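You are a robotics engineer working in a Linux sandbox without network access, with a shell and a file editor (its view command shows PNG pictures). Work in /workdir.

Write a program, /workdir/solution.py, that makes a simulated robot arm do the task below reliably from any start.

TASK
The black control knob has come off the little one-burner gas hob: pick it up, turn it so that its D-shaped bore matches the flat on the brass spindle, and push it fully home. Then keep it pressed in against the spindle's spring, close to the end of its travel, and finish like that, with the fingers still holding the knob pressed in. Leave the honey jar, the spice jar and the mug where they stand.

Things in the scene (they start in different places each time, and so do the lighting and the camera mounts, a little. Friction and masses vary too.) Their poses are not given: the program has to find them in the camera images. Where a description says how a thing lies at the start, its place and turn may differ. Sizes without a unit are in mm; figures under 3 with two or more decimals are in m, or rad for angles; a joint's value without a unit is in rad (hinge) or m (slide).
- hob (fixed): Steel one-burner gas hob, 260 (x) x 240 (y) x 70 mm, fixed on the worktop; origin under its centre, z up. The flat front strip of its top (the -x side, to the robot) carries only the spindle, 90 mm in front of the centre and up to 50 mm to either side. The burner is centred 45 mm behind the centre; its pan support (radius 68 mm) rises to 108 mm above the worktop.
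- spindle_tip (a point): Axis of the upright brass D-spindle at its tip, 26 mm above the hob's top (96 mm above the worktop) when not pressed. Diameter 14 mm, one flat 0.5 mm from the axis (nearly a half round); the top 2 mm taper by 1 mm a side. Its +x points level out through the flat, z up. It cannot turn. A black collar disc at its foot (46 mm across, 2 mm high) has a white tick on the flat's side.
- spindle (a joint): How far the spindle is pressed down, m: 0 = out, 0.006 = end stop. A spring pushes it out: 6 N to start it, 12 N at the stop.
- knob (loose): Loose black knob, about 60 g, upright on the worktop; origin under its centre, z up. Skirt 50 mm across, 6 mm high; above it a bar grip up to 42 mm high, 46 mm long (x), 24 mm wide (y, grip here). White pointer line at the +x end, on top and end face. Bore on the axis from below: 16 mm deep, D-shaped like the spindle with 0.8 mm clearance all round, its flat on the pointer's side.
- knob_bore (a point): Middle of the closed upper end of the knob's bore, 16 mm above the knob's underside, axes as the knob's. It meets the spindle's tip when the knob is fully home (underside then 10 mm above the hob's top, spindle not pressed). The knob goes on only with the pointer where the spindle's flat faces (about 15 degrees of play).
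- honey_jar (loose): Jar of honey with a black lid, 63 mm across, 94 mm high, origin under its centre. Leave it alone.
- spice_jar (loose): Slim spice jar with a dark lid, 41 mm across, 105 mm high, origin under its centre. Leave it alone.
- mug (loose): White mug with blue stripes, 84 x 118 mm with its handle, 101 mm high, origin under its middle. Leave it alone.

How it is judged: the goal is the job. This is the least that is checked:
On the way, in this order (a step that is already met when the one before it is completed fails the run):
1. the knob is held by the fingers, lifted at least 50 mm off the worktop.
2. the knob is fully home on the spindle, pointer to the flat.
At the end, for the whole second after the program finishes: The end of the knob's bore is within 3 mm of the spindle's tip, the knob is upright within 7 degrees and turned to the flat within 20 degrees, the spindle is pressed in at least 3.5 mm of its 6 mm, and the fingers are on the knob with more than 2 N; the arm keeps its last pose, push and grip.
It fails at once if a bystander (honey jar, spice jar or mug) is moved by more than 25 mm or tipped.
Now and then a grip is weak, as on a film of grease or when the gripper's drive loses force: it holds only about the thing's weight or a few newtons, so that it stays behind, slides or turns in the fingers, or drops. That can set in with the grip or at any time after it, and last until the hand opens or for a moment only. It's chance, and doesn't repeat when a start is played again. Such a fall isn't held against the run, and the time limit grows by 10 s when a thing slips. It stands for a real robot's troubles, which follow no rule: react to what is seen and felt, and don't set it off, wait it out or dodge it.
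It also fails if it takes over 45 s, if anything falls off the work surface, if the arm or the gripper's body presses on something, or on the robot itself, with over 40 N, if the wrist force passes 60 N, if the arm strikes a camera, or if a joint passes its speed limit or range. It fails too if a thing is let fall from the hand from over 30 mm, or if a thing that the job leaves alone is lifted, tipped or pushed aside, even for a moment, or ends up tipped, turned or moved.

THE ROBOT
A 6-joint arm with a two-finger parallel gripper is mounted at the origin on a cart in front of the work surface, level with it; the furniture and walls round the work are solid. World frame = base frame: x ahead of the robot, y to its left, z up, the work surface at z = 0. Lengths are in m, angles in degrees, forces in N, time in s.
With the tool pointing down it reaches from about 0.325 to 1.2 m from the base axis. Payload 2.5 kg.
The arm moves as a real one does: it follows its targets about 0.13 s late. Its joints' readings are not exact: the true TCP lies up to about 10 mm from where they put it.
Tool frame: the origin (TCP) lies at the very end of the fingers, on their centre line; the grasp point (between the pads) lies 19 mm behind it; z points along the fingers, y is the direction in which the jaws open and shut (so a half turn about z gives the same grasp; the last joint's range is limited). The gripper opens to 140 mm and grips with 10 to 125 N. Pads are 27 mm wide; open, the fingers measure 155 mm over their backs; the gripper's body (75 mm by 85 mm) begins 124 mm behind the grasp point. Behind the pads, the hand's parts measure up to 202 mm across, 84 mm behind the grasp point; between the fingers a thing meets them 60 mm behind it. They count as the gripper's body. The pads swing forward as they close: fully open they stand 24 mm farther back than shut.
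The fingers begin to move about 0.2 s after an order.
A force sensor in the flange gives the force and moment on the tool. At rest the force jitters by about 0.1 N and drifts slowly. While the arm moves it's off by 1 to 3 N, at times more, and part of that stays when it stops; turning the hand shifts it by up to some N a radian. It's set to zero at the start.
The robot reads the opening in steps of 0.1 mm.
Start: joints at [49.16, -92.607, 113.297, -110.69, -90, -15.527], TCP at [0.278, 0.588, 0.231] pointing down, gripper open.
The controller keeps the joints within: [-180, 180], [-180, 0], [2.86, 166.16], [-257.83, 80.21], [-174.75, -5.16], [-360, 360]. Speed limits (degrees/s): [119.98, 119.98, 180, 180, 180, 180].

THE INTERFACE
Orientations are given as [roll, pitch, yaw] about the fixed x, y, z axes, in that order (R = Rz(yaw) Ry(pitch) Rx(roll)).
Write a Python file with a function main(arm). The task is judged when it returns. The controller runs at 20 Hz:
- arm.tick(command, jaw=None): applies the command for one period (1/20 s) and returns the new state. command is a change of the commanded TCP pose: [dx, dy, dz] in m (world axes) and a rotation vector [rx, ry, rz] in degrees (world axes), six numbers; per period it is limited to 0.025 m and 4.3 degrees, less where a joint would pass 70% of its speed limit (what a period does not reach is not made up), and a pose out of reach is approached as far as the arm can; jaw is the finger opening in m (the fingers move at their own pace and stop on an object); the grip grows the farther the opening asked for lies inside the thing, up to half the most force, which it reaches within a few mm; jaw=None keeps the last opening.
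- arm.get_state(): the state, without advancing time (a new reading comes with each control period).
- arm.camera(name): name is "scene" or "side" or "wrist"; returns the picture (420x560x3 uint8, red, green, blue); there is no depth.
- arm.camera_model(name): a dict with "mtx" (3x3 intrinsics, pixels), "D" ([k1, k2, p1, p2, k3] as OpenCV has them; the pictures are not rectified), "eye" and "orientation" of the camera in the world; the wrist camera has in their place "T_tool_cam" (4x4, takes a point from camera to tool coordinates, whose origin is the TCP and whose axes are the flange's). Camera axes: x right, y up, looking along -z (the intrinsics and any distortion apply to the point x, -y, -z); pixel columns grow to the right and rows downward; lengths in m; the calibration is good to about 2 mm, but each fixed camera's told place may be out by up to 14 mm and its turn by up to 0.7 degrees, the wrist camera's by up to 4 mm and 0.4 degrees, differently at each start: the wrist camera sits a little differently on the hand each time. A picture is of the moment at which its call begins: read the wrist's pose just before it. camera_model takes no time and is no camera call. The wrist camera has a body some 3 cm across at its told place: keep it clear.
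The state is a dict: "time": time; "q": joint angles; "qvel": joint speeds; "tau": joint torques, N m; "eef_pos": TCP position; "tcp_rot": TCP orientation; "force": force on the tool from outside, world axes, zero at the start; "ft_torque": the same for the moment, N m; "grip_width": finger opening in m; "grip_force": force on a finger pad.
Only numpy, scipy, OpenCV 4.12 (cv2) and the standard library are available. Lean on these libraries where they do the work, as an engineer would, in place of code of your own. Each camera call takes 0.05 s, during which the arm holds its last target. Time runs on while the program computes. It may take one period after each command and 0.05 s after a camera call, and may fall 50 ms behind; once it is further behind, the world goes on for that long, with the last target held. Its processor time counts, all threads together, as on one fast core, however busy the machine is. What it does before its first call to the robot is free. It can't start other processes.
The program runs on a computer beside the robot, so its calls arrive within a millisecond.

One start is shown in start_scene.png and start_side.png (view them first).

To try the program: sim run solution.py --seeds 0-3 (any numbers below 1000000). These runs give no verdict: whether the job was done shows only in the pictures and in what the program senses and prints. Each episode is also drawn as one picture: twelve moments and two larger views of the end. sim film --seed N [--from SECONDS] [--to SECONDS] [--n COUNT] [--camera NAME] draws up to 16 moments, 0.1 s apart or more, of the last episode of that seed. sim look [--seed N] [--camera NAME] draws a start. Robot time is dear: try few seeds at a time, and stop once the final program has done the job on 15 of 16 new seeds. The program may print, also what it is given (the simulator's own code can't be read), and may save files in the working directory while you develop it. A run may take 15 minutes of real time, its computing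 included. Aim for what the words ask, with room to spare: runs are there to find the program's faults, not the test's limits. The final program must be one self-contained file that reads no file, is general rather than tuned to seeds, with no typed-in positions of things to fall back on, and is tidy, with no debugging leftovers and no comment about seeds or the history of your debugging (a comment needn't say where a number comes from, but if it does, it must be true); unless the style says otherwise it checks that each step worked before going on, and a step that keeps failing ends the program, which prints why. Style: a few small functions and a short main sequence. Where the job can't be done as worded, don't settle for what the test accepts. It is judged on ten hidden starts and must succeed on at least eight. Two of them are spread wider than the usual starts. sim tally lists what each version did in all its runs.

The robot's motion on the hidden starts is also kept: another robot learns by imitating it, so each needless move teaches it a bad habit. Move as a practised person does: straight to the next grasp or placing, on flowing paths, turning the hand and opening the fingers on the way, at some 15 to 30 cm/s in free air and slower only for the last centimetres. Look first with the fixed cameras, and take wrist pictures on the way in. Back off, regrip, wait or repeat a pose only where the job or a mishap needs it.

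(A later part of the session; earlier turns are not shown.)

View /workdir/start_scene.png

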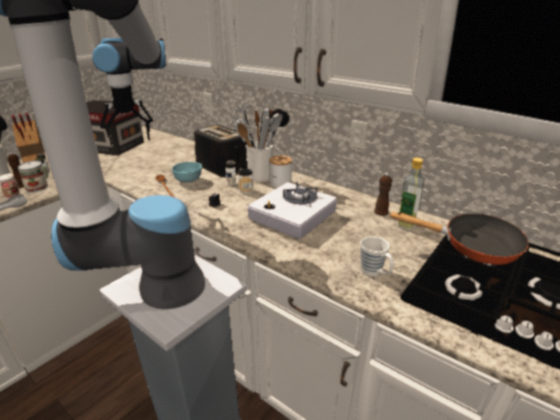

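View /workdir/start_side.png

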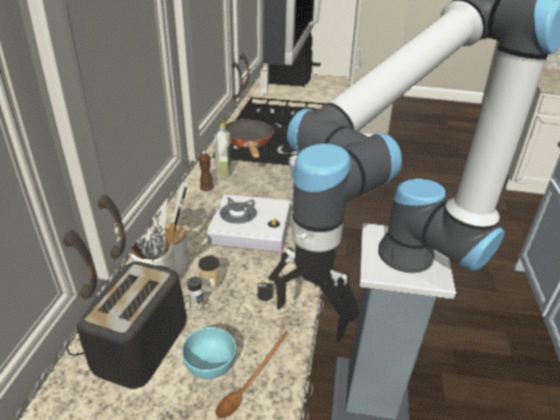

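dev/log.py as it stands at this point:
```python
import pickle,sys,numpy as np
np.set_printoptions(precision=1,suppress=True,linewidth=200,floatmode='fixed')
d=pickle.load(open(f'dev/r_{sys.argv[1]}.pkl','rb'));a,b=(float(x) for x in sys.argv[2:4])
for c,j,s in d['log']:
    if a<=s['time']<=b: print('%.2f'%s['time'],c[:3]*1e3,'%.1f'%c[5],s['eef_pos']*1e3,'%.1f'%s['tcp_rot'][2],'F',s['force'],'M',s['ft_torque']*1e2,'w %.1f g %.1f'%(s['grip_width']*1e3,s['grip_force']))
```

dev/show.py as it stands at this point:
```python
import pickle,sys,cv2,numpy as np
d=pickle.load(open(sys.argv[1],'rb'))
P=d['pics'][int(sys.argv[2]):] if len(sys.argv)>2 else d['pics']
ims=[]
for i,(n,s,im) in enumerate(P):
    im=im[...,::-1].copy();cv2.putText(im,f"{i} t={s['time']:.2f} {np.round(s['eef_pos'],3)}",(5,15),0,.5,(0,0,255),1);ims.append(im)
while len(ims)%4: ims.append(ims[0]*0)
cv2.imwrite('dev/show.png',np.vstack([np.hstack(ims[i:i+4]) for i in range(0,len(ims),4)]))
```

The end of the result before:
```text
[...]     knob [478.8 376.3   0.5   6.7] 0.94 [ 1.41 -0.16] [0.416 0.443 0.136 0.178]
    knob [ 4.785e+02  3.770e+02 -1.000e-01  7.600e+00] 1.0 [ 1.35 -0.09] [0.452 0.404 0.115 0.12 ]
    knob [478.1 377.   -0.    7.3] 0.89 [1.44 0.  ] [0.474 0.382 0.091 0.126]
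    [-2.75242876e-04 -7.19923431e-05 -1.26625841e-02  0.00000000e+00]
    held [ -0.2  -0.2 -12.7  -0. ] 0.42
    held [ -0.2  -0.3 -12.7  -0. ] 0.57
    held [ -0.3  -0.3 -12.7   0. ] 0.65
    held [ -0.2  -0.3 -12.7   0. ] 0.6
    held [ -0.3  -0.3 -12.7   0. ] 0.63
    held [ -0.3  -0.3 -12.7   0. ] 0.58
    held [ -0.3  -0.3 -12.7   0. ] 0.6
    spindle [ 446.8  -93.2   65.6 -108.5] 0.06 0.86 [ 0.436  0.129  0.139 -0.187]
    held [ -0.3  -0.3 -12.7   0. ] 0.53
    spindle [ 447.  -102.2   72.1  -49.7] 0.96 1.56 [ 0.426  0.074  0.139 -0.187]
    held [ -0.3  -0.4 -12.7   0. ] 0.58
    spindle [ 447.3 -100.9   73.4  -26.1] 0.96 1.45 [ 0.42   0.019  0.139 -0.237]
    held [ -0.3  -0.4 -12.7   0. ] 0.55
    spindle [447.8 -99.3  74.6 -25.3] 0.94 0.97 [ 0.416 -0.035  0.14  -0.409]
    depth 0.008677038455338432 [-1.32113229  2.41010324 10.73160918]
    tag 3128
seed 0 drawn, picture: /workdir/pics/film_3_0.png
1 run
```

```bash
cd /workdir; python3 dev/log.py 3128 0 20; python3 dev/show.py dev/r_3128.pkl 2
```

View /workdir/dev/show.png

View /workdir/pics/film_3_0.png

```text
0.15 [ 1.7 -1.7 -2.8] -0.9 [278.0 587.6 231.2] 64.7 F [-0.4  0.5  0.4] M [4.3 4.8 1.0] w 139.9 g 0.0
0.20 [ 3.4 -3.4 -5.6] -1.8 [278.6 587.1 230.4] 64.4 F [-1.4  1.1  1.1] M [10.7 12.2  1.3] w 139.9 g 0.0
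0.25 [ 5.1 -5.1 -5.7] -2.8 [280.3 585.7 228.0] 63.5 F [-0.9  1.2  1.2] M [14.6 14.1  0.1] w 139.9 g 0.0
0.30 [ 6.8 -6.8 -4.6] -3.7 [283.2 582.6 223.8] 61.8 F [-1.4  1.2  1.0] M [17.4 17.2  2.4] w 139.9 g 0.0
0.35 [ 8.5 -8.5 -4.6] -3.7 [287.8 577.9 219.0] 59.4 F [-0.6  2.6  0.4] M [17.6 14.3 -0.6] w 130.1 g 0.0
0.40 [ 9.9 -9.9 -5.1] -3.7 [294.0 571.6 214.2] 56.3 F [-0.9  1.1  0.3] M [15.4 13.3 -0.0] w 117.6 g 0.0
0.45 [ 9.9 -9.9 -5.7] -3.7 [301.8 563.8 209.4] 52.8 F [0.8 0.6 0.6] M [9.8 6.2 0.2] w 105.1 g 0.0
0.50 [ 9.9 -9.9 -6.1] -3.7 [310.8 554.9 204.3] 49.2 F [ 1.3 -0.0  0.5] M [ 3.0 -0.9 -1.0] w 92.6 g 0.0
0.55 [ 9.9 -9.9 -6.2] -3.7 [320.3 545.4 198.8] 45.6 F [ 1.8 -0.1 -0.9] M [ 1.2 -4.4 -2.6] w 80.1 g 0.0
0.60 [ 9.9 -9.9 -6.3] -3.7 [330.0 535.7 192.9] 41.9 F [ 1.8 -1.1  0.1] M [-3.9 -7.3 -2.3] w 67.6 g 0.0
0.65 [ 9.9 -9.9 -6.3] -3.7 [339.8 525.8 186.9] 38.1 F [ 2.5 -0.1  0.2] M [-3.0 -9.7 -1.9] w 55.1 g 0.0
0.75 [  9.4 -10.4  -6.5] -3.7 [356.4 508.6 175.9] 31.8 F [ 2.6 -2.3 -0.1] M [ -9.9 -12.8  -2.3] w 40.1 g 0.0
0.80 [  9.4 -10.4  -6.5] -3.7 [362.8 502.0 171.9] 29.4 F [ 2.3 -0.5  0.6] M [11.0  0.8 -3.2] w 40.0 g 0.0
0.85 [  9.4 -10.4  -6.4] -3.7 [370.5 493.9 166.9] 26.4 F [ 3.7 -2.2  0.8] M [ 3.8 -6.3 -3.0] w 40.0 g 0.0
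0.90 [  9.4 -10.4  -6.4] -3.7 [379.0 484.6 161.1] 23.0 F [ 3.6 -2.6  0.1] M [ -5.1 -10.0  -3.3] w 40.0 g 0.0
1.00 [  9.4 -10.4  -6.4] -3.1 [394.2 467.2 150.1] 16.9 F [ 4.7 -3.3 -1.3] M [-15.9 -13.4  -4.0] w 40.0 g 0.0
1.05 [  9.4 -10.4  -6.3] -2.4 [400.4 460.5 146.1] 14.7 F [ 3.8 -2.3  0.9] M [ 3.9 -2.2 -5.0] w 40.0 g 0.0
1.10 [  9.4 -10.4  -6.2] -1.5 [408.0 452.3 141.3] 12.3 F [ 4.4 -2.9  0.3] M [-2.3 -8.0 -5.3] w 40.0 g 0.0
1.15 [  9.4 -10.4  -6.1] -0.6 [416.5 443.0 135.6] 10.2 F [ 5.3 -3.5  0.1] M [ -9.0 -14.2  -6.0] w 40.0 g 0.0
1.25 [ 9.3 -9.6 -3.5] -0.1 [431.7 425.6 125.1] 7.8 F [ 5.0 -4.7 -0.9] M [-21.6 -18.6  -5.8] w 40.0 g 0.0
1.30 [ 8.2 -8.5 -4.4] -0.1 [437.6 419.1 121.9] 7.3 F [ 3.7 -3.8  0.1] M [-5.7 -5.7 -4.8] w 40.0 g 0.0
1.35 [ 7.1 -7.3 -4.6] -0.0 [444.8 411.7 118.5] 7.0 F [ 4.9 -4.0 -0.3] M [-15.1 -16.5  -6.4] w 40.0 g 0.0
1.40 [ 5.9 -6.1 -4.3] -0.0 [452.3 404.2 114.6] 6.9 F [ 5.8 -3.7 -0.2] M [-19.3 -23.7  -5.8] w 40.0 g 0.0
1.50 [ 4.8 -4.7 -6.0] 0.4 [463.8 391.9 107.1] 6.7 F [ 5.7 -4.6 -0.2] M [-26.4 -23.1  -4.5] w 40.0 g 0.0
1.55 [ 3.1 -3.0 -8.8] 0.2 [467.6 388.2 103.9] 6.8 F [ 5.3 -4.3  1.5] M [-19.2 -18.9  -5.8] w 40.0 g 0.0
1.60 [  1.4  -1.4 -11.0] 0.1 [471.5 384.7  98.7] 7.1 F [ 5.9 -4.2  1.8] M [-24.6 -25.9  -5.9] w 40.0 g 0.0
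1.65 [  0.7  -0.7 -11.0] 0.1 [474.5 381.9  91.0] 7.2 F [ 6.5 -4.3  1.8] M [-26.7 -29.6  -5.2] w 40.0 g 0.0
1.75 [  0.2  -0.3 -11.0] -0.1 [476.9 378.5  73.9] 7.4 F [ 5.5 -4.5 -1.2] M [-25.0 -15.0  -5.7] w 40.0 g 0.0
1.80 [  0.1  -0.2 -11.0] -0.1 [477.6 378.0  67.2] 7.4 F [ 5.5 -4.4  1.4] M [-17.4 -22.1  -5.1] w 40.0 g 0.0
1.85 [  0.0  -0.1 -10.2] -0.0 [478.2 377.8  58.7] 7.4 F [ 6.1 -4.4  0.7] M [-16.4 -23.0  -4.6] w 40.0 g 0.0
1.90 [ 0.0 -0.0 -8.4] -0.0 [478.4 377.5  49.1] 7.4 F [ 6.0 -4.5  0.0] M [-17.3 -21.9  -5.7] w 40.0 g 0.0
1.95 [ 0.0 -0.0 -6.0] -0.0 [478.3 377.3  39.5] 7.3 F [ 6.4 -4.2 -0.9] M [-15.7 -20.7  -5.9] w 40.0 g 0.0
2.00 [ 0.0 -0.0 -3.2] -0.0 [478.1 377.1  31.1] 7.3 F [ 5.5 -4.6 -1.2] M [-17.7 -20.0  -4.5] w 40.0 g 0.0
2.05 [ 0.0 -0.0 -1.5] -0.0 [478.0 377.0  24.8] 7.3 F [ 6.0 -4.5 -1.4] M [-16.5 -20.7  -5.9] w 40.0 g 0.0
2.10 [ 0.0 -0.0 -0.7] -0.0 [477.8 376.9  20.5] 7.3 F [ 5.2 -4.5 -0.9] M [-16.9 -19.2  -4.8] w 40.0 g 0.0
2.15 [ 0.0 -0.0 -0.7] -0.0 [477.8 376.9  18.0] 7.3 F [ 5.2 -4.1 -1.1] M [-15.7 -18.9  -5.2] w 40.0 g 0.0
2.20 [ 0.0 -0.0 -0.7] -0.0 [477.9 376.9  16.4] 7.3 F [ 5.1 -4.3 -0.3] M [-15.1 -19.8  -6.0] w 40.0 g 0.0
2.25 [ 0.0 -0.0 -0.6] -0.0 [478.0 377.0  15.4] 7.3 F [ 5.2 -4.2 -0.0] M [-16.2 -19.5  -4.5] w 40.0 g 0.0
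2.30 [ 0.0 -0.0 -0.6] -0.0 [478.1 377.0  14.6] 7.3 F [ 5.1 -4.0  0.1] M [-16.1 -18.8  -4.8] w 40.0 g 0.0
2.35 [ 0.0 -0.0 -0.6] -0.0 [478.1 377.0  13.9] 7.3 F [ 5.4 -4.5  0.1] M [-17.5 -18.1  -5.8] w 40.0 g 0.0
2.40 [ 0.0 -0.0 -0.6] -0.0 [478.1 377.0  13.3] 7.3 F [ 5.3 -4.2 -0.1] M [-16.0 -18.9  -5.9] w 40.0 g 0.0
2.45 [ 0.0 -0.0 -0.6] -0.0 [478.1 377.0  12.7] 7.3 F [ 5.2 -4.1 -0.1] M [-15.3 -20.4  -6.3] w 40.0 g 0.0
2.50 [ 0.0 -0.0 -0.6] -0.0 [478.1 377.0  12.1] 7.3 F [ 5.3 -4.5  0.1] M [-17.0 -19.9  -5.0] w 40.0 g 0.0
2.55 [ 0.0 -0.0 -0.6] -0.0 [478.1 377.1  11.5] 7.3 F [ 5.4 -4.5 -0.1] M [-16.4 -19.8  -6.6] w 40.0 g 0.0
2.60 [ 0.0 -0.0 -0.6] -0.0 [478.2 377.1  10.9] 7.3 F [ 2.1 -5.7 12.1] M [-45.9  87.1  -5.4] w 40.0 g 6.3
2.65 [0.0 0.0 2.9] 0.0 [478.6 377.3  10.9] 7.3 F [ 2.3 -5.7 17.2] M [-55.8 107.7  -5.9] w 40.0 g 8.7
2.70 [0.0 0.0 0.0] 0.0 [478.6 377.2  11.2] 7.3 F [ 5.9 -4.1 -0.2] M [-14.4 -25.5  -6.3] w 40.0 g 0.0
2.75 [0.0 0.0 0.0] 0.0 [478.3 377.1  11.7] 7.3 F [ 5.2 -4.4 -0.2] M [-17.0 -17.4  -5.3] w 40.0 g 0.0
2.80 [0.0 0.0 0.0] 0.0 [478.2 377.1  12.1] 7.3 F [ 5.7 -4.5 -0.1] M [-17.0 -18.2  -5.0] w 40.0 g 0.0
2.85 [0.0 0.0 0.0] 0.0 [478.2 377.1  12.3] 7.3 F [ 5.4 -4.6 -0.1] M [-17.4 -19.0  -5.5] w 30.1 g 0.0
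2.90 [0.0 0.0 0.0] 0.0 [478.5 377.2  12.7] 7.3 F [ 6.1 -3.6  1.5] M [ -0.7 -22.9  -5.5] w 22.1 g 61.3
2.95 [0.0 0.0 0.0] 0.0 [478.4 377.2  12.6] 7.3 F [ 6.1 -4.2  2.2] M [ -7.1 -38.1  -5.9] w 22.1 g 61.7
3.00 [0.0 0.0 0.0] 0.0 [478.4 377.2  12.6] 7.3 F [ 6.2 -4.5  1.9] M [ -6.0 -37.2  -5.7] w 22.1 g 61.7
3.05 [0.0 0.0 0.0] 0.0 [478.4 377.2  12.7] 7.3 F [ 6.3 -4.2  1.9] M [ -6.3 -38.1  -6.4] w 22.1 g 61.7
3.10 [0.0 0.0 0.0] 0.0 [478.4 377.2  12.6] 7.3 F [ 6.2 -4.0  2.0] M [ -5.7 -37.1  -6.2] w 22.1 g 61.7
3.15 [0.0 0.0 0.0] 0.0 [478.4 377.2  12.6] 7.3 F [ 6.3 -4.2  1.6] M [ -5.4 -35.8  -6.6] w 22.1 g 61.7
3.20 [0.0 0.0 0.0] 0.0 [478.4 377.2  12.6] 7.3 F [ 6.1 -4.3  2.0] M [ -6.3 -36.6  -6.9] w 22.1 g 61.7
3.25 [0.0 0.0 0.0] 0.0 [478.4 377.2  12.6] 7.3 F [ 6.3 -4.2  2.1] M [ -5.1 -38.0  -6.2] w 22.1 g 61.7
3.30 [0.0 0.0 2.8] -0.9 [478.4 377.1  12.7] 7.3 F [ 6.2 -4.2 -0.3] M [-10.3 -29.5  -6.3] w 22.1 g 61.5
3.35 [0.0 0.0 5.6] -1.8 [478.0 377.0  13.3] 7.0 F [ 5.4 -4.8 -1.9] M [-16.4 -19.3  -4.7] w 22.1 g 61.4
3.40 [0.0 0.0 8.4] -2.8 [477.8 376.9  15.7] 6.1 F [ 5.1 -4.8 -2.4] M [-16.5 -18.7  -5.0] w 22.1 g 61.4
3.45 [ 0.0  0.0 11.0] -3.7 [477.7 376.8  20.6] 4.4 F [ 5.3 -4.8 -2.2] M [-17.4 -17.8  -4.4] w 22.1 g 61.3
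3.50 [ 0.0  0.0 11.0] -3.2 [477.7 376.8  28.0] 2.0 F [ 6.0 -4.7 -2.9] M [-18.7 -18.6  -5.4] w 22.1 g 61.3
3.60 [ 0.0  0.0 11.0] -2.5 [478.4 377.2  45.0] -3.1 F [ 6.0 -5.4 -0.9] M [-16.5 -30.9  -6.6] w 22.1 g 61.3
3.65 [-0.3 -1.9 11.0] -1.6 [478.2 377.0  51.7] -4.9 F [ 5.4 -5.5 -2.8] M [-15.1 -20.0  -6.8] w 22.1 g 61.3
3.70 [-0.7 -4.1 11.0] -0.7 [477.9 376.3  60.2] -6.8 F [ 5.9 -5.5 -1.9] M [ -8.9 -22.0  -7.6] w 22.1 g 61.3
3.75 [-1.1 -6.3 11.0] -0.4 [477.6 374.5  70.1] -8.3 F [ 6.2 -5.0 -2.0] M [ -3.6 -25.1  -7.4] w 22.1 g 61.3
3.85 [-1.5 -8.4 11.0] -0.2 [477.0 367.9  88.8] -9.8 F [ 6.8 -5.5  0.2] M [ -5.5 -30.8  -7.8] w 22.1 g 61.3
3.90 [ -1.8 -10.6  10.7] -0.1 [476.1 363.5  95.7] -10.2 F [ 6.3 -5.0 -3.0] M [  5.7 -23.3  -7.6] w 22.1 g 61.3
3.95 [ -2.2 -12.7   8.7] -0.0 [474.7 356.6 104.2] -10.4 F [ 6.1 -4.4 -1.8] M [  4.2 -22.4  -8.1] w 22.1 g 61.3
4.00 [ -2.4 -13.8   6.5] -0.0 [473.2 347.1 113.4] -10.5 F [ 5.5 -4.4 -0.6] M [ -0.8 -24.2  -7.8] w 22.1 g 61.3
4.10 [ -2.4 -13.8   3.7] -0.0 [470.1 327.1 127.7] -10.6 F [ 6.2 -6.5  0.4] M [-17.2 -21.4  -8.3] w 22.1 g 61.3
4.15 [ -2.4 -13.8   1.4] -0.0 [468.5 318.5 131.5] -10.7 F [ 6.1 -5.0 -0.5] M [  3.7 -23.5  -7.8] w 22.1 g 61.3
4.20 [ -2.4 -13.8   0.7] -0.0 [466.6 307.5 134.4] -10.7 F [ 6.7 -5.8  0.5] M [ -6.6 -24.7  -8.1] w 22.1 g 61.3
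4.25 [ -2.4 -13.8   0.3] -0.0 [464.5 295.1 136.3] -10.7 F [ 6.4 -6.4  0.2] M [-15.2 -23.6  -7.4] w 22.1 g 61.3
4.35 [ -2.4 -13.8   0.2] -0.0 [460.3 272.4 137.9] -10.7 F [ 5.7 -7.0 -1.3] M [-24.1 -16.9  -6.5] w 22.1 g 61.3
4.40 [ -2.4 -13.8   0.1] -0.0 [458.8 263.4 138.3] -10.7 F [ 5.7 -4.6 -0.6] M [  0.9 -25.6  -8.1] w 22.1 g 61.3
4.45 [ -2.4 -13.8   0.0] -0.0 [456.9 252.4 138.5] -10.7 F [ 6.6 -5.1 -1.2] M [ -8.9 -25.8  -7.6] w 22.1 g 61.3
4.50 [ -2.4 -13.8   0.0] -0.0 [454.8 239.8 138.6] -10.7 F [ 6.2 -6.0 -1.0] M [-16.7 -22.8  -6.9] w 22.1 g 61.3
4.60 [ -2.4 -13.8   0.0] -0.0 [450.7 217.2 138.6] -10.7 F [ 6.1 -6.1 -0.9] M [-24.3 -17.5  -8.7] w 22.1 g 61.3
4.65 [ -2.4 -13.8   0.0] -0.0 [449.2 208.2 138.7] -10.7 F [ 6.7 -4.9 -1.0] M [  0.1 -25.3  -9.1] w 22.1 g 61.3
4.70 [ -2.4 -13.8   0.0] -0.0 [447.4 197.2 138.7] -10.7 F [ 5.9 -5.9 -0.4] M [ -8.3 -24.8  -7.3] w 22.1 g 61.3
4.75 [ -2.4 -13.8   0.0] -0.0 [445.2 184.7 138.7] -10.7 F [ 5.9 -6.8 -0.3] M [-17.0 -22.2  -8.7] w 22.1 g 61.3
4.85 [ -2.4 -13.8   0.0] -0.0 [441.2 162.0 138.7] -10.7 F [ 6.0 -7.1 -1.2] M [-25.3 -17.1  -9.1] w 22.1 g 61.3
4.90 [ -2.4 -13.8   0.0] -0.0 [439.7 153.0 138.7] -10.7 F [ 6.6 -5.2 -0.6] M [  1.2 -25.3  -7.7] w 22.1 g 61.3
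4.95 [ -2.4 -13.8   0.0] -0.0 [437.8 142.0 138.7] -10.7 F [ 6.5 -5.3 -0.8] M [ -9.6 -23.3  -7.8] w 22.1 g 61.3
5.00 [ -2.4 -13.8   0.0] -0.0 [435.7 129.5 138.7] -10.7 F [ 6.5 -6.3 -0.7] M [-17.7 -21.3  -7.9] w 22.1 g 61.3
5.10 [ -2.4 -13.8   0.0] -0.0 [431.8 106.8 138.7] -10.7 F [ 5.2 -6.3 -1.5] M [-24.3 -17.5  -8.4] w 22.1 g 61.3
5.15 [ -2.4 -13.8   0.0] -0.0 [430.2  97.9 138.7] -10.7 F [ 5.0 -5.3 -1.4] M [ -0.5 -22.6  -7.3] w 22.1 g 61.3
5.20 [ -2.4 -13.8   0.0] -0.0 [428.3  86.8 138.7] -10.7 F [ 6.2 -6.1 -1.4] M [ -9.0 -23.3  -9.2] w 22.1 g 61.3
5.25 [ -2.4 -13.8   0.0] -0.0 [426.2  74.4 138.7] -10.7 F [ 5.9 -7.4 -0.5] M [-18.5 -22.0  -7.8] w 22.1 g 61.3
5.35 [ -0.3 -14.0   0.1] -0.9 [422.3  51.7 138.7] -10.7 F [ 5.6 -6.2  0.1] M [-25.1 -11.9  -6.9] w 22.1 g 61.3
5.40 [ -0.3 -14.0   0.0] -1.8 [421.3  42.7 138.7] -11.0 F [ 5.2 -4.4 -1.6] M [ -2.0 -16.0  -6.8] w 22.1 g 61.3
5.45 [ -0.3 -14.0   0.0] -2.8 [420.8  31.6 138.7] -11.9 F [ 5.5 -5.5 -0.4] M [ -9.1 -18.5  -6.8] w 22.1 g 61.3
5.50 [ -0.3 -14.0   0.0] -3.7 [420.4  19.0 138.7] -13.6 F [ 5.2 -6.8 -0.8] M [-19.0 -19.6  -6.8] w 22.1 g 61.3
5.60 [ -2.4 -13.8   0.6] -2.8 [419.9  -4.1 138.8] -18.0 F [ 6.2 -7.5 -0.4] M [-29.5 -28.7  -7.7] w 22.1 g 61.3
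5.65 [ -2.2 -12.7   0.3] -1.8 [419.0 -13.1 139.0] -19.9 F [ 5.9 -6.4 -0.3] M [-10.8 -28.2 -10.2] w 22.1 g 61.3
5.70 [ -2.0 -11.1   0.2] -0.9 [417.4 -23.8 139.2] -21.8 F [ 6.1 -7.7 -0.4] M [-25.5 -23.5  -9.2] w 22.1 g 61.3
5.75 [-1.7 -9.5  0.1] -0.4 [415.6 -35.1 139.5] -23.4 F [ 6.2 -8.9 -0.4] M [-38.1 -21.1 -11.1] w 22.1 g 61.3
5.85 [ 0.7 -9.5  0.6] 0.2 [412.5 -53.3 139.9] -25.2 F [ 5.6 -8.9 -0.8] M [-39.2 -11.6  -8.8] w 22.1 g 61.3
5.90 [ 3.1 -8.9 -0.4] 0.1 [412.0 -59.8 140.0] -25.4 F [ 4.7 -8.3 -0.2] M [-20.5  -3.5 -10.0] w 22.1 g 61.3
5.95 [ 5.2 -7.8 -2.1] 0.1 [412.8 -67.2 140.1] -25.5 F [ 5.3 -8.1  0.1] M [-27.5   0.7  -9.5] w 22.1 g 61.3
6.00 [ 6.8 -6.1 -3.1] 0.0 [415.5 -75.2 139.6] -25.4 F [ 5.3 -8.2  0.5] M [-37.5   0.5  -8.7] w 22.1 g 61.3
6.05 [ 7.5 -3.8 -3.7] 0.0 [420.0 -82.6 138.1] -25.4 F [ 4.7 -9.4  0.2] M [-47.1  -3.2  -8.5] w 22.1 g 61.3
6.10 [ 6.4 -1.6 -3.9] 0.0 [425.9 -88.8 135.6] -25.4 F [ 5.5 -9.2  0.1] M [-52.0 -12.9  -8.9] w 22.1 g 61.3
6.15 [ 4.1 -0.9 -3.6] 0.0 [432.2 -93.1 132.3] -25.3 F [ 6.2 -9.5 -0.1] M [-50.6 -27.5  -9.6] w 22.1 g 61.3
6.20 [ 1.8 -0.4 -2.9] 0.0 [437.9 -95.9 128.7] -25.3 F [ 6.9 -9.5 -0.4] M [-46.1 -37.7  -8.7] w 22.1 g 61.3
6.25 [ 0.8 -0.2 -1.9] 0.0 [442.1 -97.4 125.2] -25.3 F [ 6.4 -9.2 -0.9] M [-41.2 -37.6 -10.4] w 22.1 g 61.3
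6.30 [ 0.4 -0.1 -1.1] 0.0 [444.7 -98.2 122.3] -25.3 F [ 6.1 -9.1 -1.0] M [-36.8 -32.5  -8.7] w 22.1 g 61.3
6.35 [ 0.2 -0.0 -0.7] 0.0 [446.2 -98.6 120.0] -25.3 F [ 6.2 -8.6 -0.7] M [-35.1 -26.5 -10.0] w 22.1 g 61.3
6.40 [ 0.1 -0.0 -0.4] 0.0 [447.1 -98.8 118.5] -25.3 F [ 6.0 -8.7 -1.0] M [-35.6 -25.6  -9.9] w 22.1 g 61.3
6.45 [ 0.0 -0.0 -0.2] 0.0 [447.5 -98.9 117.5] -25.3 F [ 5.8 -8.4 -0.7] M [-32.9 -21.4  -9.6] w 22.1 g 61.3
6.50 [ 0.0 -0.0 -0.1] 0.0 [447.8 -99.0 117.0] -25.3 F [ 5.8 -8.4 -0.5] M [-33.5 -20.2  -9.7] w 22.1 g 61.3
6.55 [ 0.0 -0.0 -1.5] 0.0 [448.0 -99.0 116.6] -25.3 F [ 5.6 -8.7 -0.3] M [-32.9 -19.5  -8.6] w 22.1 g 61.3
6.60 [ 0.0 -0.0 -1.5] 0.0 [448.1 -99.1 116.1] -25.3 F [ 5.8 -8.8 -0.1] M [-34.2 -20.6  -8.4] w 22.1 g 61.3
6.65 [ 0.0 -0.0 -1.5] 0.0 [448.2 -99.1 115.0] -25.3 F [ 5.9 -8.6 -0.4] M [-32.5 -20.4  -9.9] w 22.1 g 61.3
6.70 [ 0.0 -0.0 -1.5] 0.0 [448.2 -99.1 113.7] -25.3 F [ 6.2 -8.4 -0.3] M [-32.0 -20.9  -9.6] w 22.1 g 61.3
6.75 [ 0.0 -0.0 -1.5] 0.0 [448.2 -99.1 112.3] -25.3 F [ 6.0 -8.4 -0.2] M [-32.4 -19.8 -10.2] w 22.1 g 61.3
6.80 [ 0.0 -0.0 -1.5] 0.0 [448.2 -99.1 110.8] -25.3 F [ 5.5 -8.5 -0.4] M [-32.8 -18.8  -8.9] w 22.1 g 61.3
6.85 [ 0.0 -0.0 -1.5] 0.0 [448.2 -99.1 109.3] -25.3 F [ 6.1 -8.6 -0.3] M [-32.9 -18.6 -10.2] w 22.1 g 61.3
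6.90 [ 0.0 -0.0 -1.5] 0.0 [448.2 -99.1 107.9] -25.3 F [ 4.5 -7.8  6.2] M [ 1.9 22.9 -8.6] w 22.1 g 61.8
6.95 [ 0.0 -0.0 -0.4] 0.0 [448.3 -99.2 106.6] -25.3 F [ 3.9 -7.1  6.7] M [20.4 44.5 -9.1] w 22.1 g 61.9
7.00 [ 0.0 -0.0 -0.4] 0.0 [448.4 -99.2 105.5] -25.3 F [ 3.9 -6.7  7.2] M [ 25.5  49.2 -10.1] w 22.1 g 62.0
7.05 [ 0.0 -0.0 -0.4] 0.0 [448.4 -99.2 104.7] -25.3 F [ 3.8 -7.1  8.2] M [33.5 59.6 -9.1] w 22.1 g 62.1
7.10 [ 0.0 -0.0 -0.4] 0.0 [448.4 -99.2 104.2] -25.3 F [ 3.4 -6.4  8.7] M [41.8 70.3 -7.8] w 22.1 g 62.1
7.15 [ 0.0 -0.0 -0.4] 0.0 [448.5 -99.3 103.8] -25.3 F [ 3.2 -6.4  9.2] M [48.0 78.0 -8.5] w 22.1 g 62.2
7.20 [ 0.0 -0.0 -0.4] 0.0 [448.5 -99.3 103.3] -25.3 F [ 3.2 -6.1  9.5] M [51.2 83.8 -8.1] w 22.1 g 62.2
7.25 [ 0.0 -0.0 -0.4] 0.0 [448.5 -99.3 102.9] -25.3 F [ 3.0 -6.2  9.6] M [55.0 85.4 -8.6] w 22.1 g 62.2
7.30 [ 0.0 -0.0 -0.4] 0.0 [448.5 -99.3 102.6] -25.3 F [ 3.1 -6.2 10.2] M [58.0 91.9 -8.5] w 22.2 g 62.3
7.35 [ 0.0 -0.0 -0.4] 0.0 [448.5 -99.3 102.2] -25.3 F [ 3.1 -5.9 10.8] M [60.1 95.5 -9.8] w 22.2 g 62.3
7.40 [ 0.0 -0.0 -0.4] 0.0 [448.5 -99.3 101.8] -25.3 F [ 2.8 -6.1 11.1] M [ 64.1 100.6  -9.2] w 22.2 g 62.4
7.45 [ 0.0 -0.0 -0.4] 0.0 [448.6 -99.4 101.5] -25.3 F [ 0.7 -4.5 18.7] M [129.6 186.2  -8.4] w 22.2 g 63.1
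7.50 [0.0 0.0 2.0] 0.0 [448.8 -99.4 101.4] -25.3 F [-0.3 -3.6 22.7] M [170.9 227.8  -8.2] w 22.2 g 63.6
7.55 [0.0 0.0 0.0] 0.0 [448.7 -99.3 101.6] -25.3 F [ 3.2 -5.7 10.7] M [73.3 85.6 -9.4] w 22.2 g 62.6
7.60 [0.0 0.0 0.0] 0.0 [448.6 -99.3 102.0] -25.3 F [ 3.8 -6.0 10.6] M [ 66.7  68.2 -10.0] w 22.2 g 62.6
7.65 [0.0 0.0 0.0] 0.0 [448.6 -99.3 102.3] -25.3 F [ 3.9 -6.1 10.4] M [65.1 65.8 -9.8] w 22.2 g 62.6
7.70 [0.0 0.0 0.0] 0.0 [448.7 -99.3 102.4] -25.3 F [ 4.3 -6.2 10.2] M [56.6 51.5 -9.2] w 22.2 g 62.6
7.75 [0.0 0.0 0.0] 0.0 [448.7 -99.4 102.5] -25.3 F [ 4.3 -6.2  9.9] M [55.9 48.4 -9.1] w 22.2 g 62.6
7.80 [0.0 0.0 0.0] 0.0 [448.7 -99.3 102.5] -25.3 F [ 4.6 -6.1 10.0] M [54.5 46.8 -9.2] w 22.2 g 62.6
7.85 [0.0 0.0 0.0] 0.0 [448.7 -99.3 102.6] -25.3 F [ 4.4 -6.3 10.0] M [54.1 46.2 -9.9] w 22.2 g 62.6
7.90 [0.0 0.0 0.0] 0.0 [448.7 -99.3 102.6] -25.3 F [ 4.4 -6.1  9.9] M [53.6 45.8 -9.1] w 22.2 g 62.6
7.95 [0.0 0.0 0.0] 0.0 [448.7 -99.3 102.6] -25.3 F [ 4.6 -6.1 10.0] M [54.4 45.9 -7.6] w 22.2 g 62.6
8.00 [0.0 0.0 0.0] 0.0 [448.7 -99.3 102.6] -25.3 F [ 4.6 -6.1 10.0] M [52.3 44.8 -9.6] w 22.2 g 62.6
```

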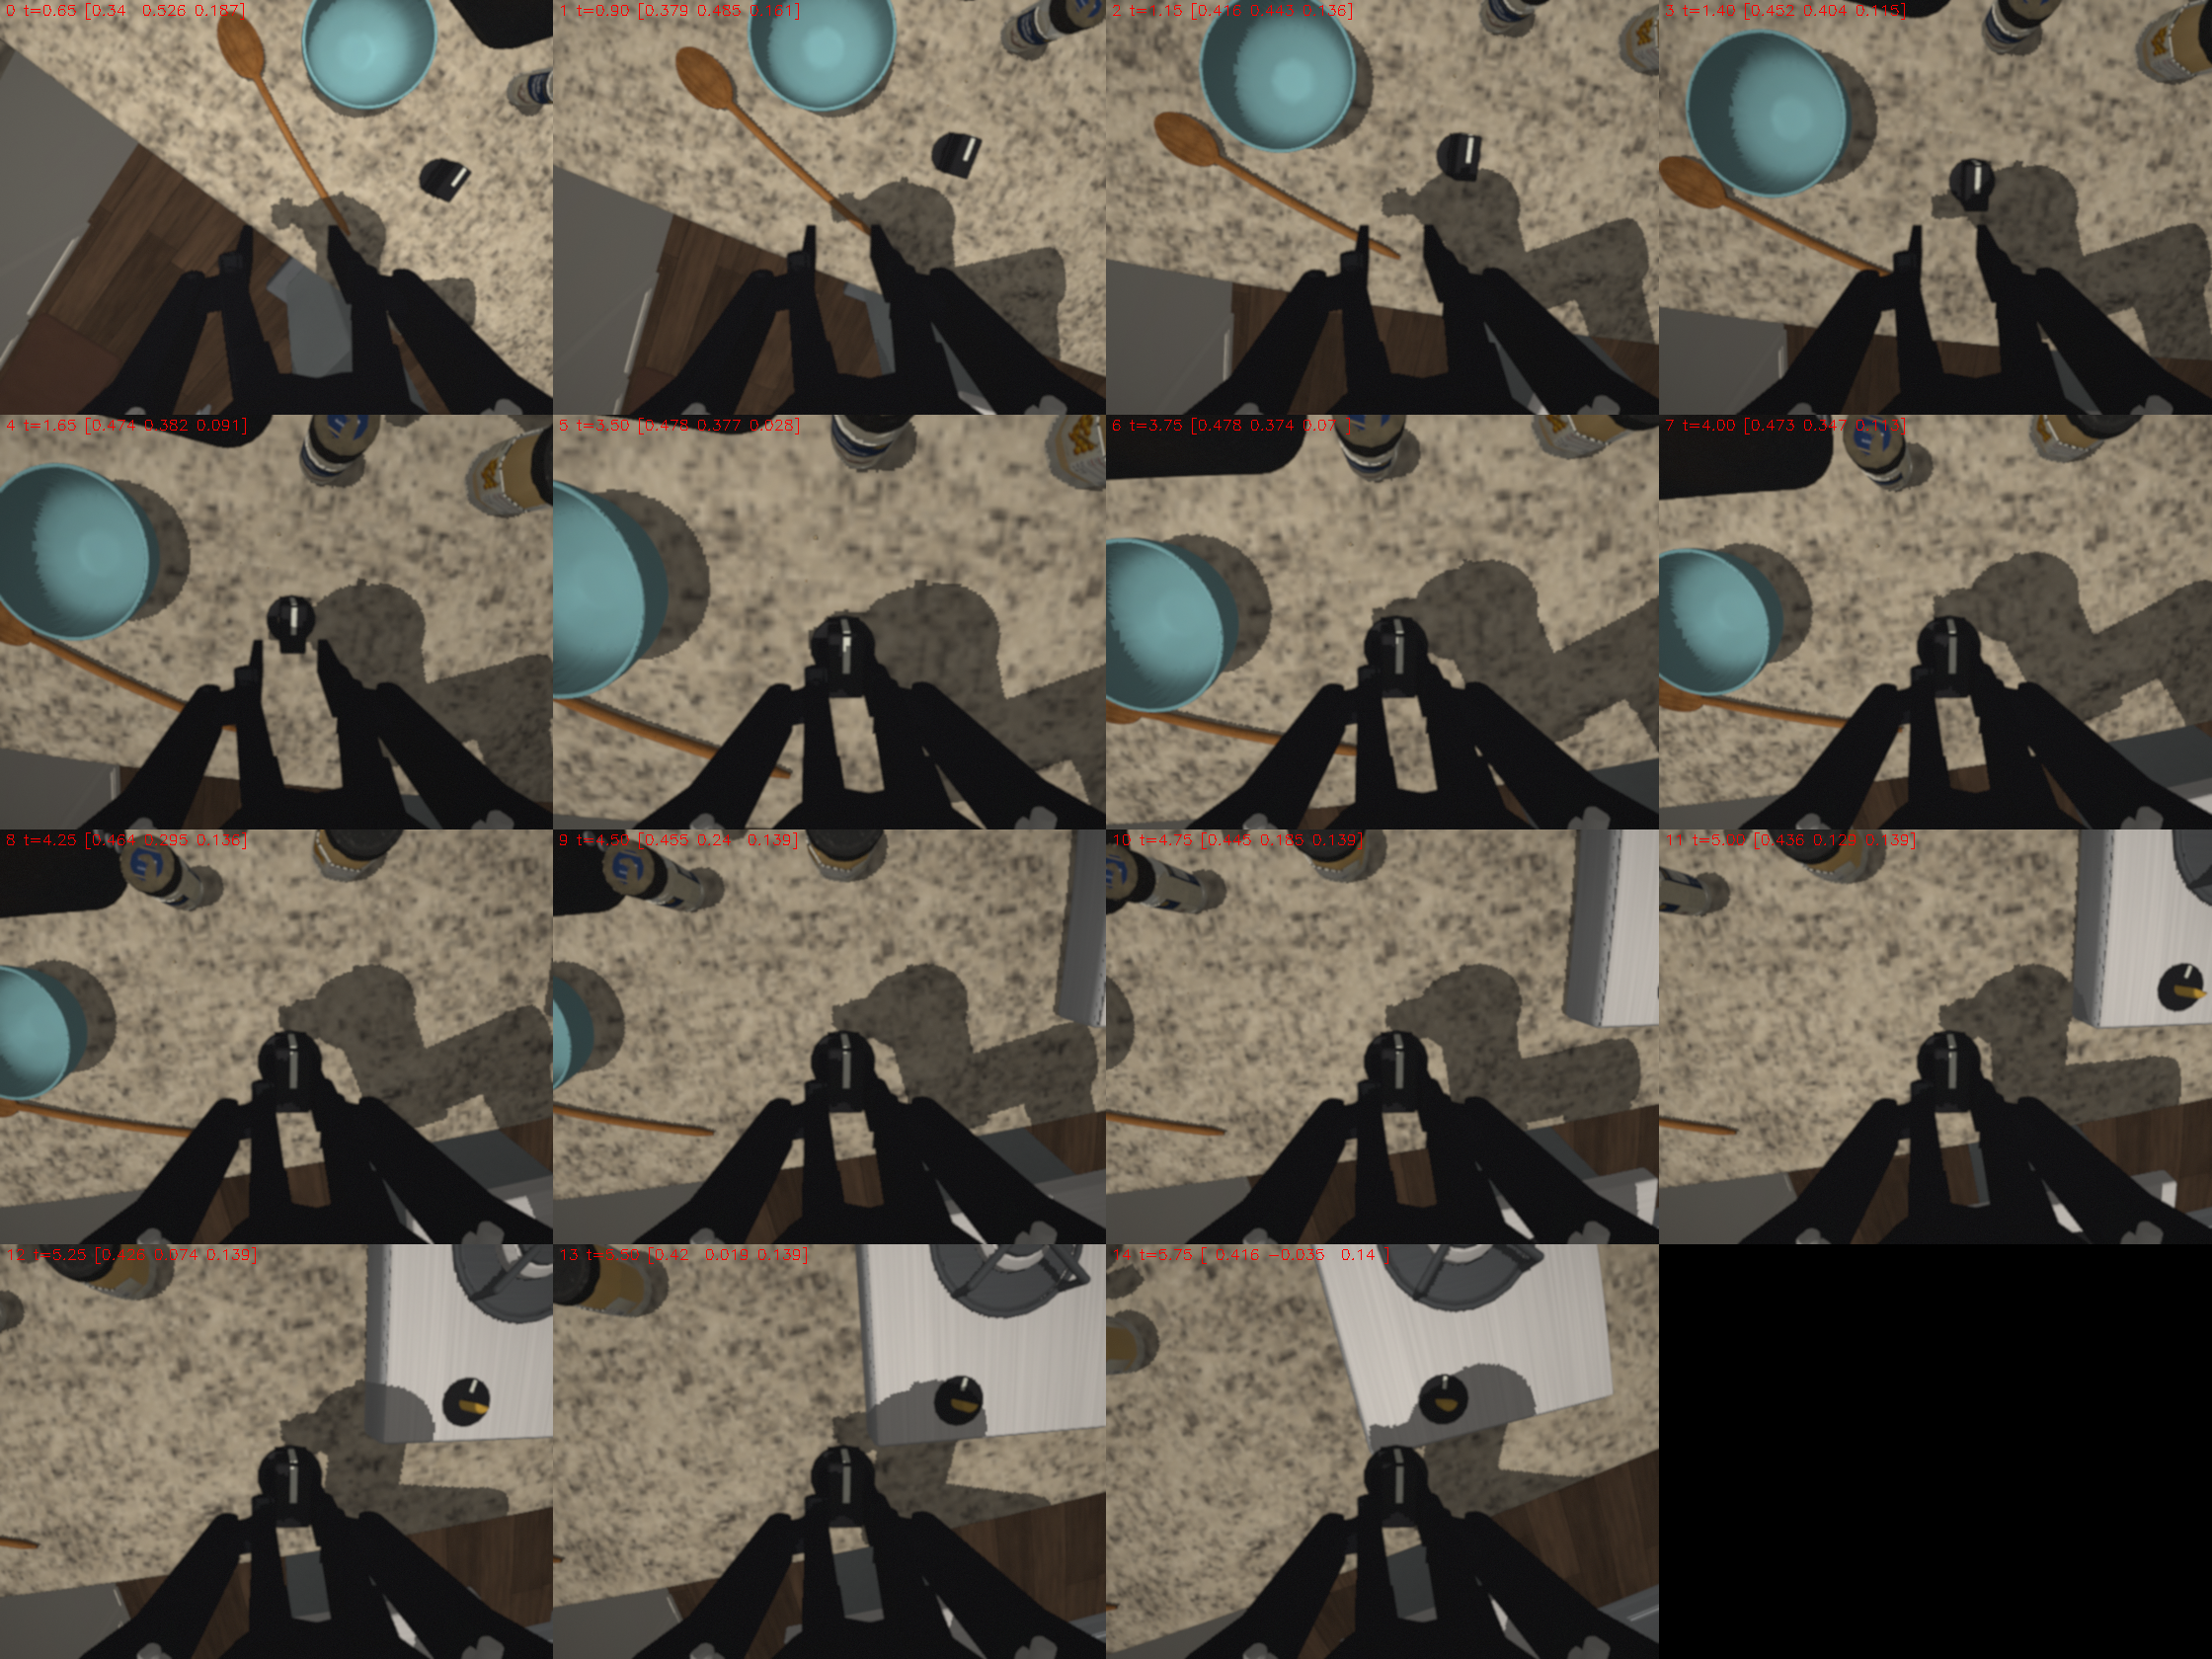

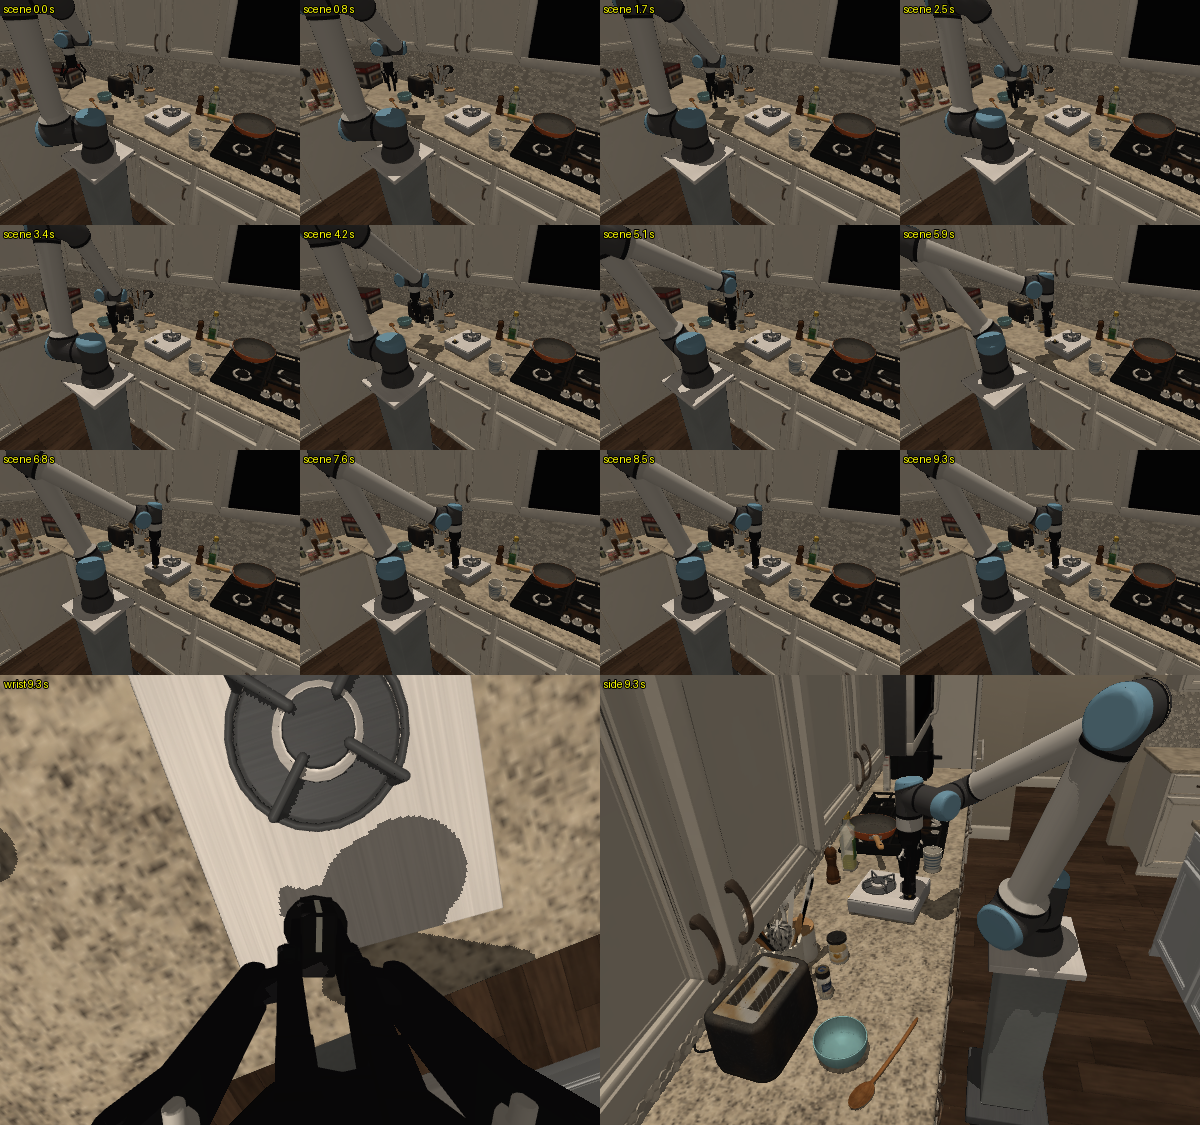

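```bash
cd /workdir; cat > dev/off.py <<'E'
import sys,pickle,io,contextlib;sys.path.insert(0,'/workdir')
import numpy as np,cv2,solution as S
np.set_printoptions(precision=2,suppress=True,linewidth=200)
class Fake:
    def __init__(s,d,p): s.d=d;s.p=p
    def camera_model(s,n): return s.d['models'][n]
    def get_state(s): return s.p[1]
    def camera(s,n): return s.p[2]
def load(f):
    d=pickle.load(open(f,'rb'));V=[]
    for p in d['pics']:
        v=S.View(Fake(d,p),p[0]);v.name=p[0];v.state=p[1];V.append(v)
    return d,V
def overlay(v,shape,pose,k=8,h=45):
    c=v.project(pose[:3]+[0,0,.015*(len(shape)-1)]).round().astype(int)
    im=np.pad(v.rgb,((99,99),(99,99),(0,0)))[c[1]+99-h:c[1]+99+h,c[0]+99-h:c[0]+99+h,::-1]
    im=cv2.resize((255*(im/255)**.6).astype(np.uint8),None,fx=k,fy=k,interpolation=cv2.INTER_CUBIC)
    p,n=S.outline(v,shape,pose);uv=v.project(S.place(pose,p));e,ok=S.find_edges(v,uv,n,2)
    for a,b,o in zip(uv,e,ok):
        f=lambda q:tuple(((q-c+h+.5)*k-.5).round().astype(int).tolist())
        cv2.circle(im,f(a),2,(0,255,0),-1)
        if o: cv2.line(im,f(a),f(a+(b-a)*5),(0,0,255),1)
    return im
E
cat > dev/t4.py <<'E'
from off import *
S.EDGE_BIAS=0
d,V=load('dev/p1.pkl');d2,V2=load('dev/r_3128.pkl')
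K=[V[3+i] for i in(0,1,2,4,5,7,8,9)]+V2[2:7];C=[V[3+i] for i in(9,10,11,12,14)]+V2[-4:]
o=[]
for v in K:
    p,s=S.fit_outline(v,S.KNOB,np.array([.479,.376,0,.12]),np.array([.01,.01,.02,.2]));print(p*[1e3,1e3,1e3,57.3],round(s,2),v.project(p[:3]));o.append(overlay(v,S.KNOB,p,5))
for v in C:
    p,s=S.fit_outline(v,S.COLLAR,np.array([.447,-.101,.072,0]),np.array([.01,.01,.02,1e-6]));print(p*[1e3,1e3,1e3,57.3],round(s,2),v.project(p[:3]));o.append(overlay(v,S.COLLAR,p,5))
o=o[:8]+o[13:17]+o[-4:]
cv2.imwrite('dev/show.png',np.vstack([np.hstack(o[i:i+4]) for i in range(0,16,4)]))
E
python3 dev/t4.py
```

View /workdir/dev/show.png

```text
[486.04 363.56 -14.13   6.22] 0.97 [460.57 234.92]
[481.71 369.07 -10.39   6.15] 0.92 [418.66 181.07]
[478.55 375.44  -3.45   6.48] 1.0 [336.08 170.41]
[477.9  377.96  -2.01   7.53] 0.91 [282.2  203.29]
[477.52 377.55  -0.45   7.43] 0.98 [284.06 223.71]
[478.84 378.01   0.21   7.02] 0.92 [264.75 196.28]
[478.82 378.67  -1.19   6.75] 0.93 [198.82 191.48]
[479.31 380.39  -1.63   7.33] 0.85 [104.52 184.36]
[482.31 368.05 -10.67   6.41] 0.95 [444.61 178.62]
[479.99 372.01  -7.27   6.06] 0.95 [403.93 154.42]
[478.66 375.65  -2.07   6.63] 0.97 [356.22 156.42]
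[478.11 376.65  -2.67   7.44] 0.98 [316.12 183.03]
[477.53 376.85  -2.36   7.35] 0.89 [294.03 206.19]
[ 444.02 -108.18   64.83   -0.  ] 0.9 [526.85 226.87]
[ 444.86 -104.26   66.81    0.  ] 0.94 [416.37 218.76]
[ 445.39 -101.64   68.09    0.  ] 0.92 [333.51 212.54]
[ 445.33 -100.92   68.41    0.  ] 0.92 [308.21 210.73]
[ 446.93 -101.17   72.21    0.  ] 0.98 [314.89 178.93]
[ 446.12 -104.78   68.93    0.  ] 0.74 [538.85 157.81]
[ 446.56 -103.49   69.91   -0.  ] 0.96 [477.01 158.71]
[ 446.89 -101.74   71.13   -0.  ] 0.96 [412.31 157.74]
[447.42 -99.66  72.34   0.  ] 0.94 [341.58 156.86]
```

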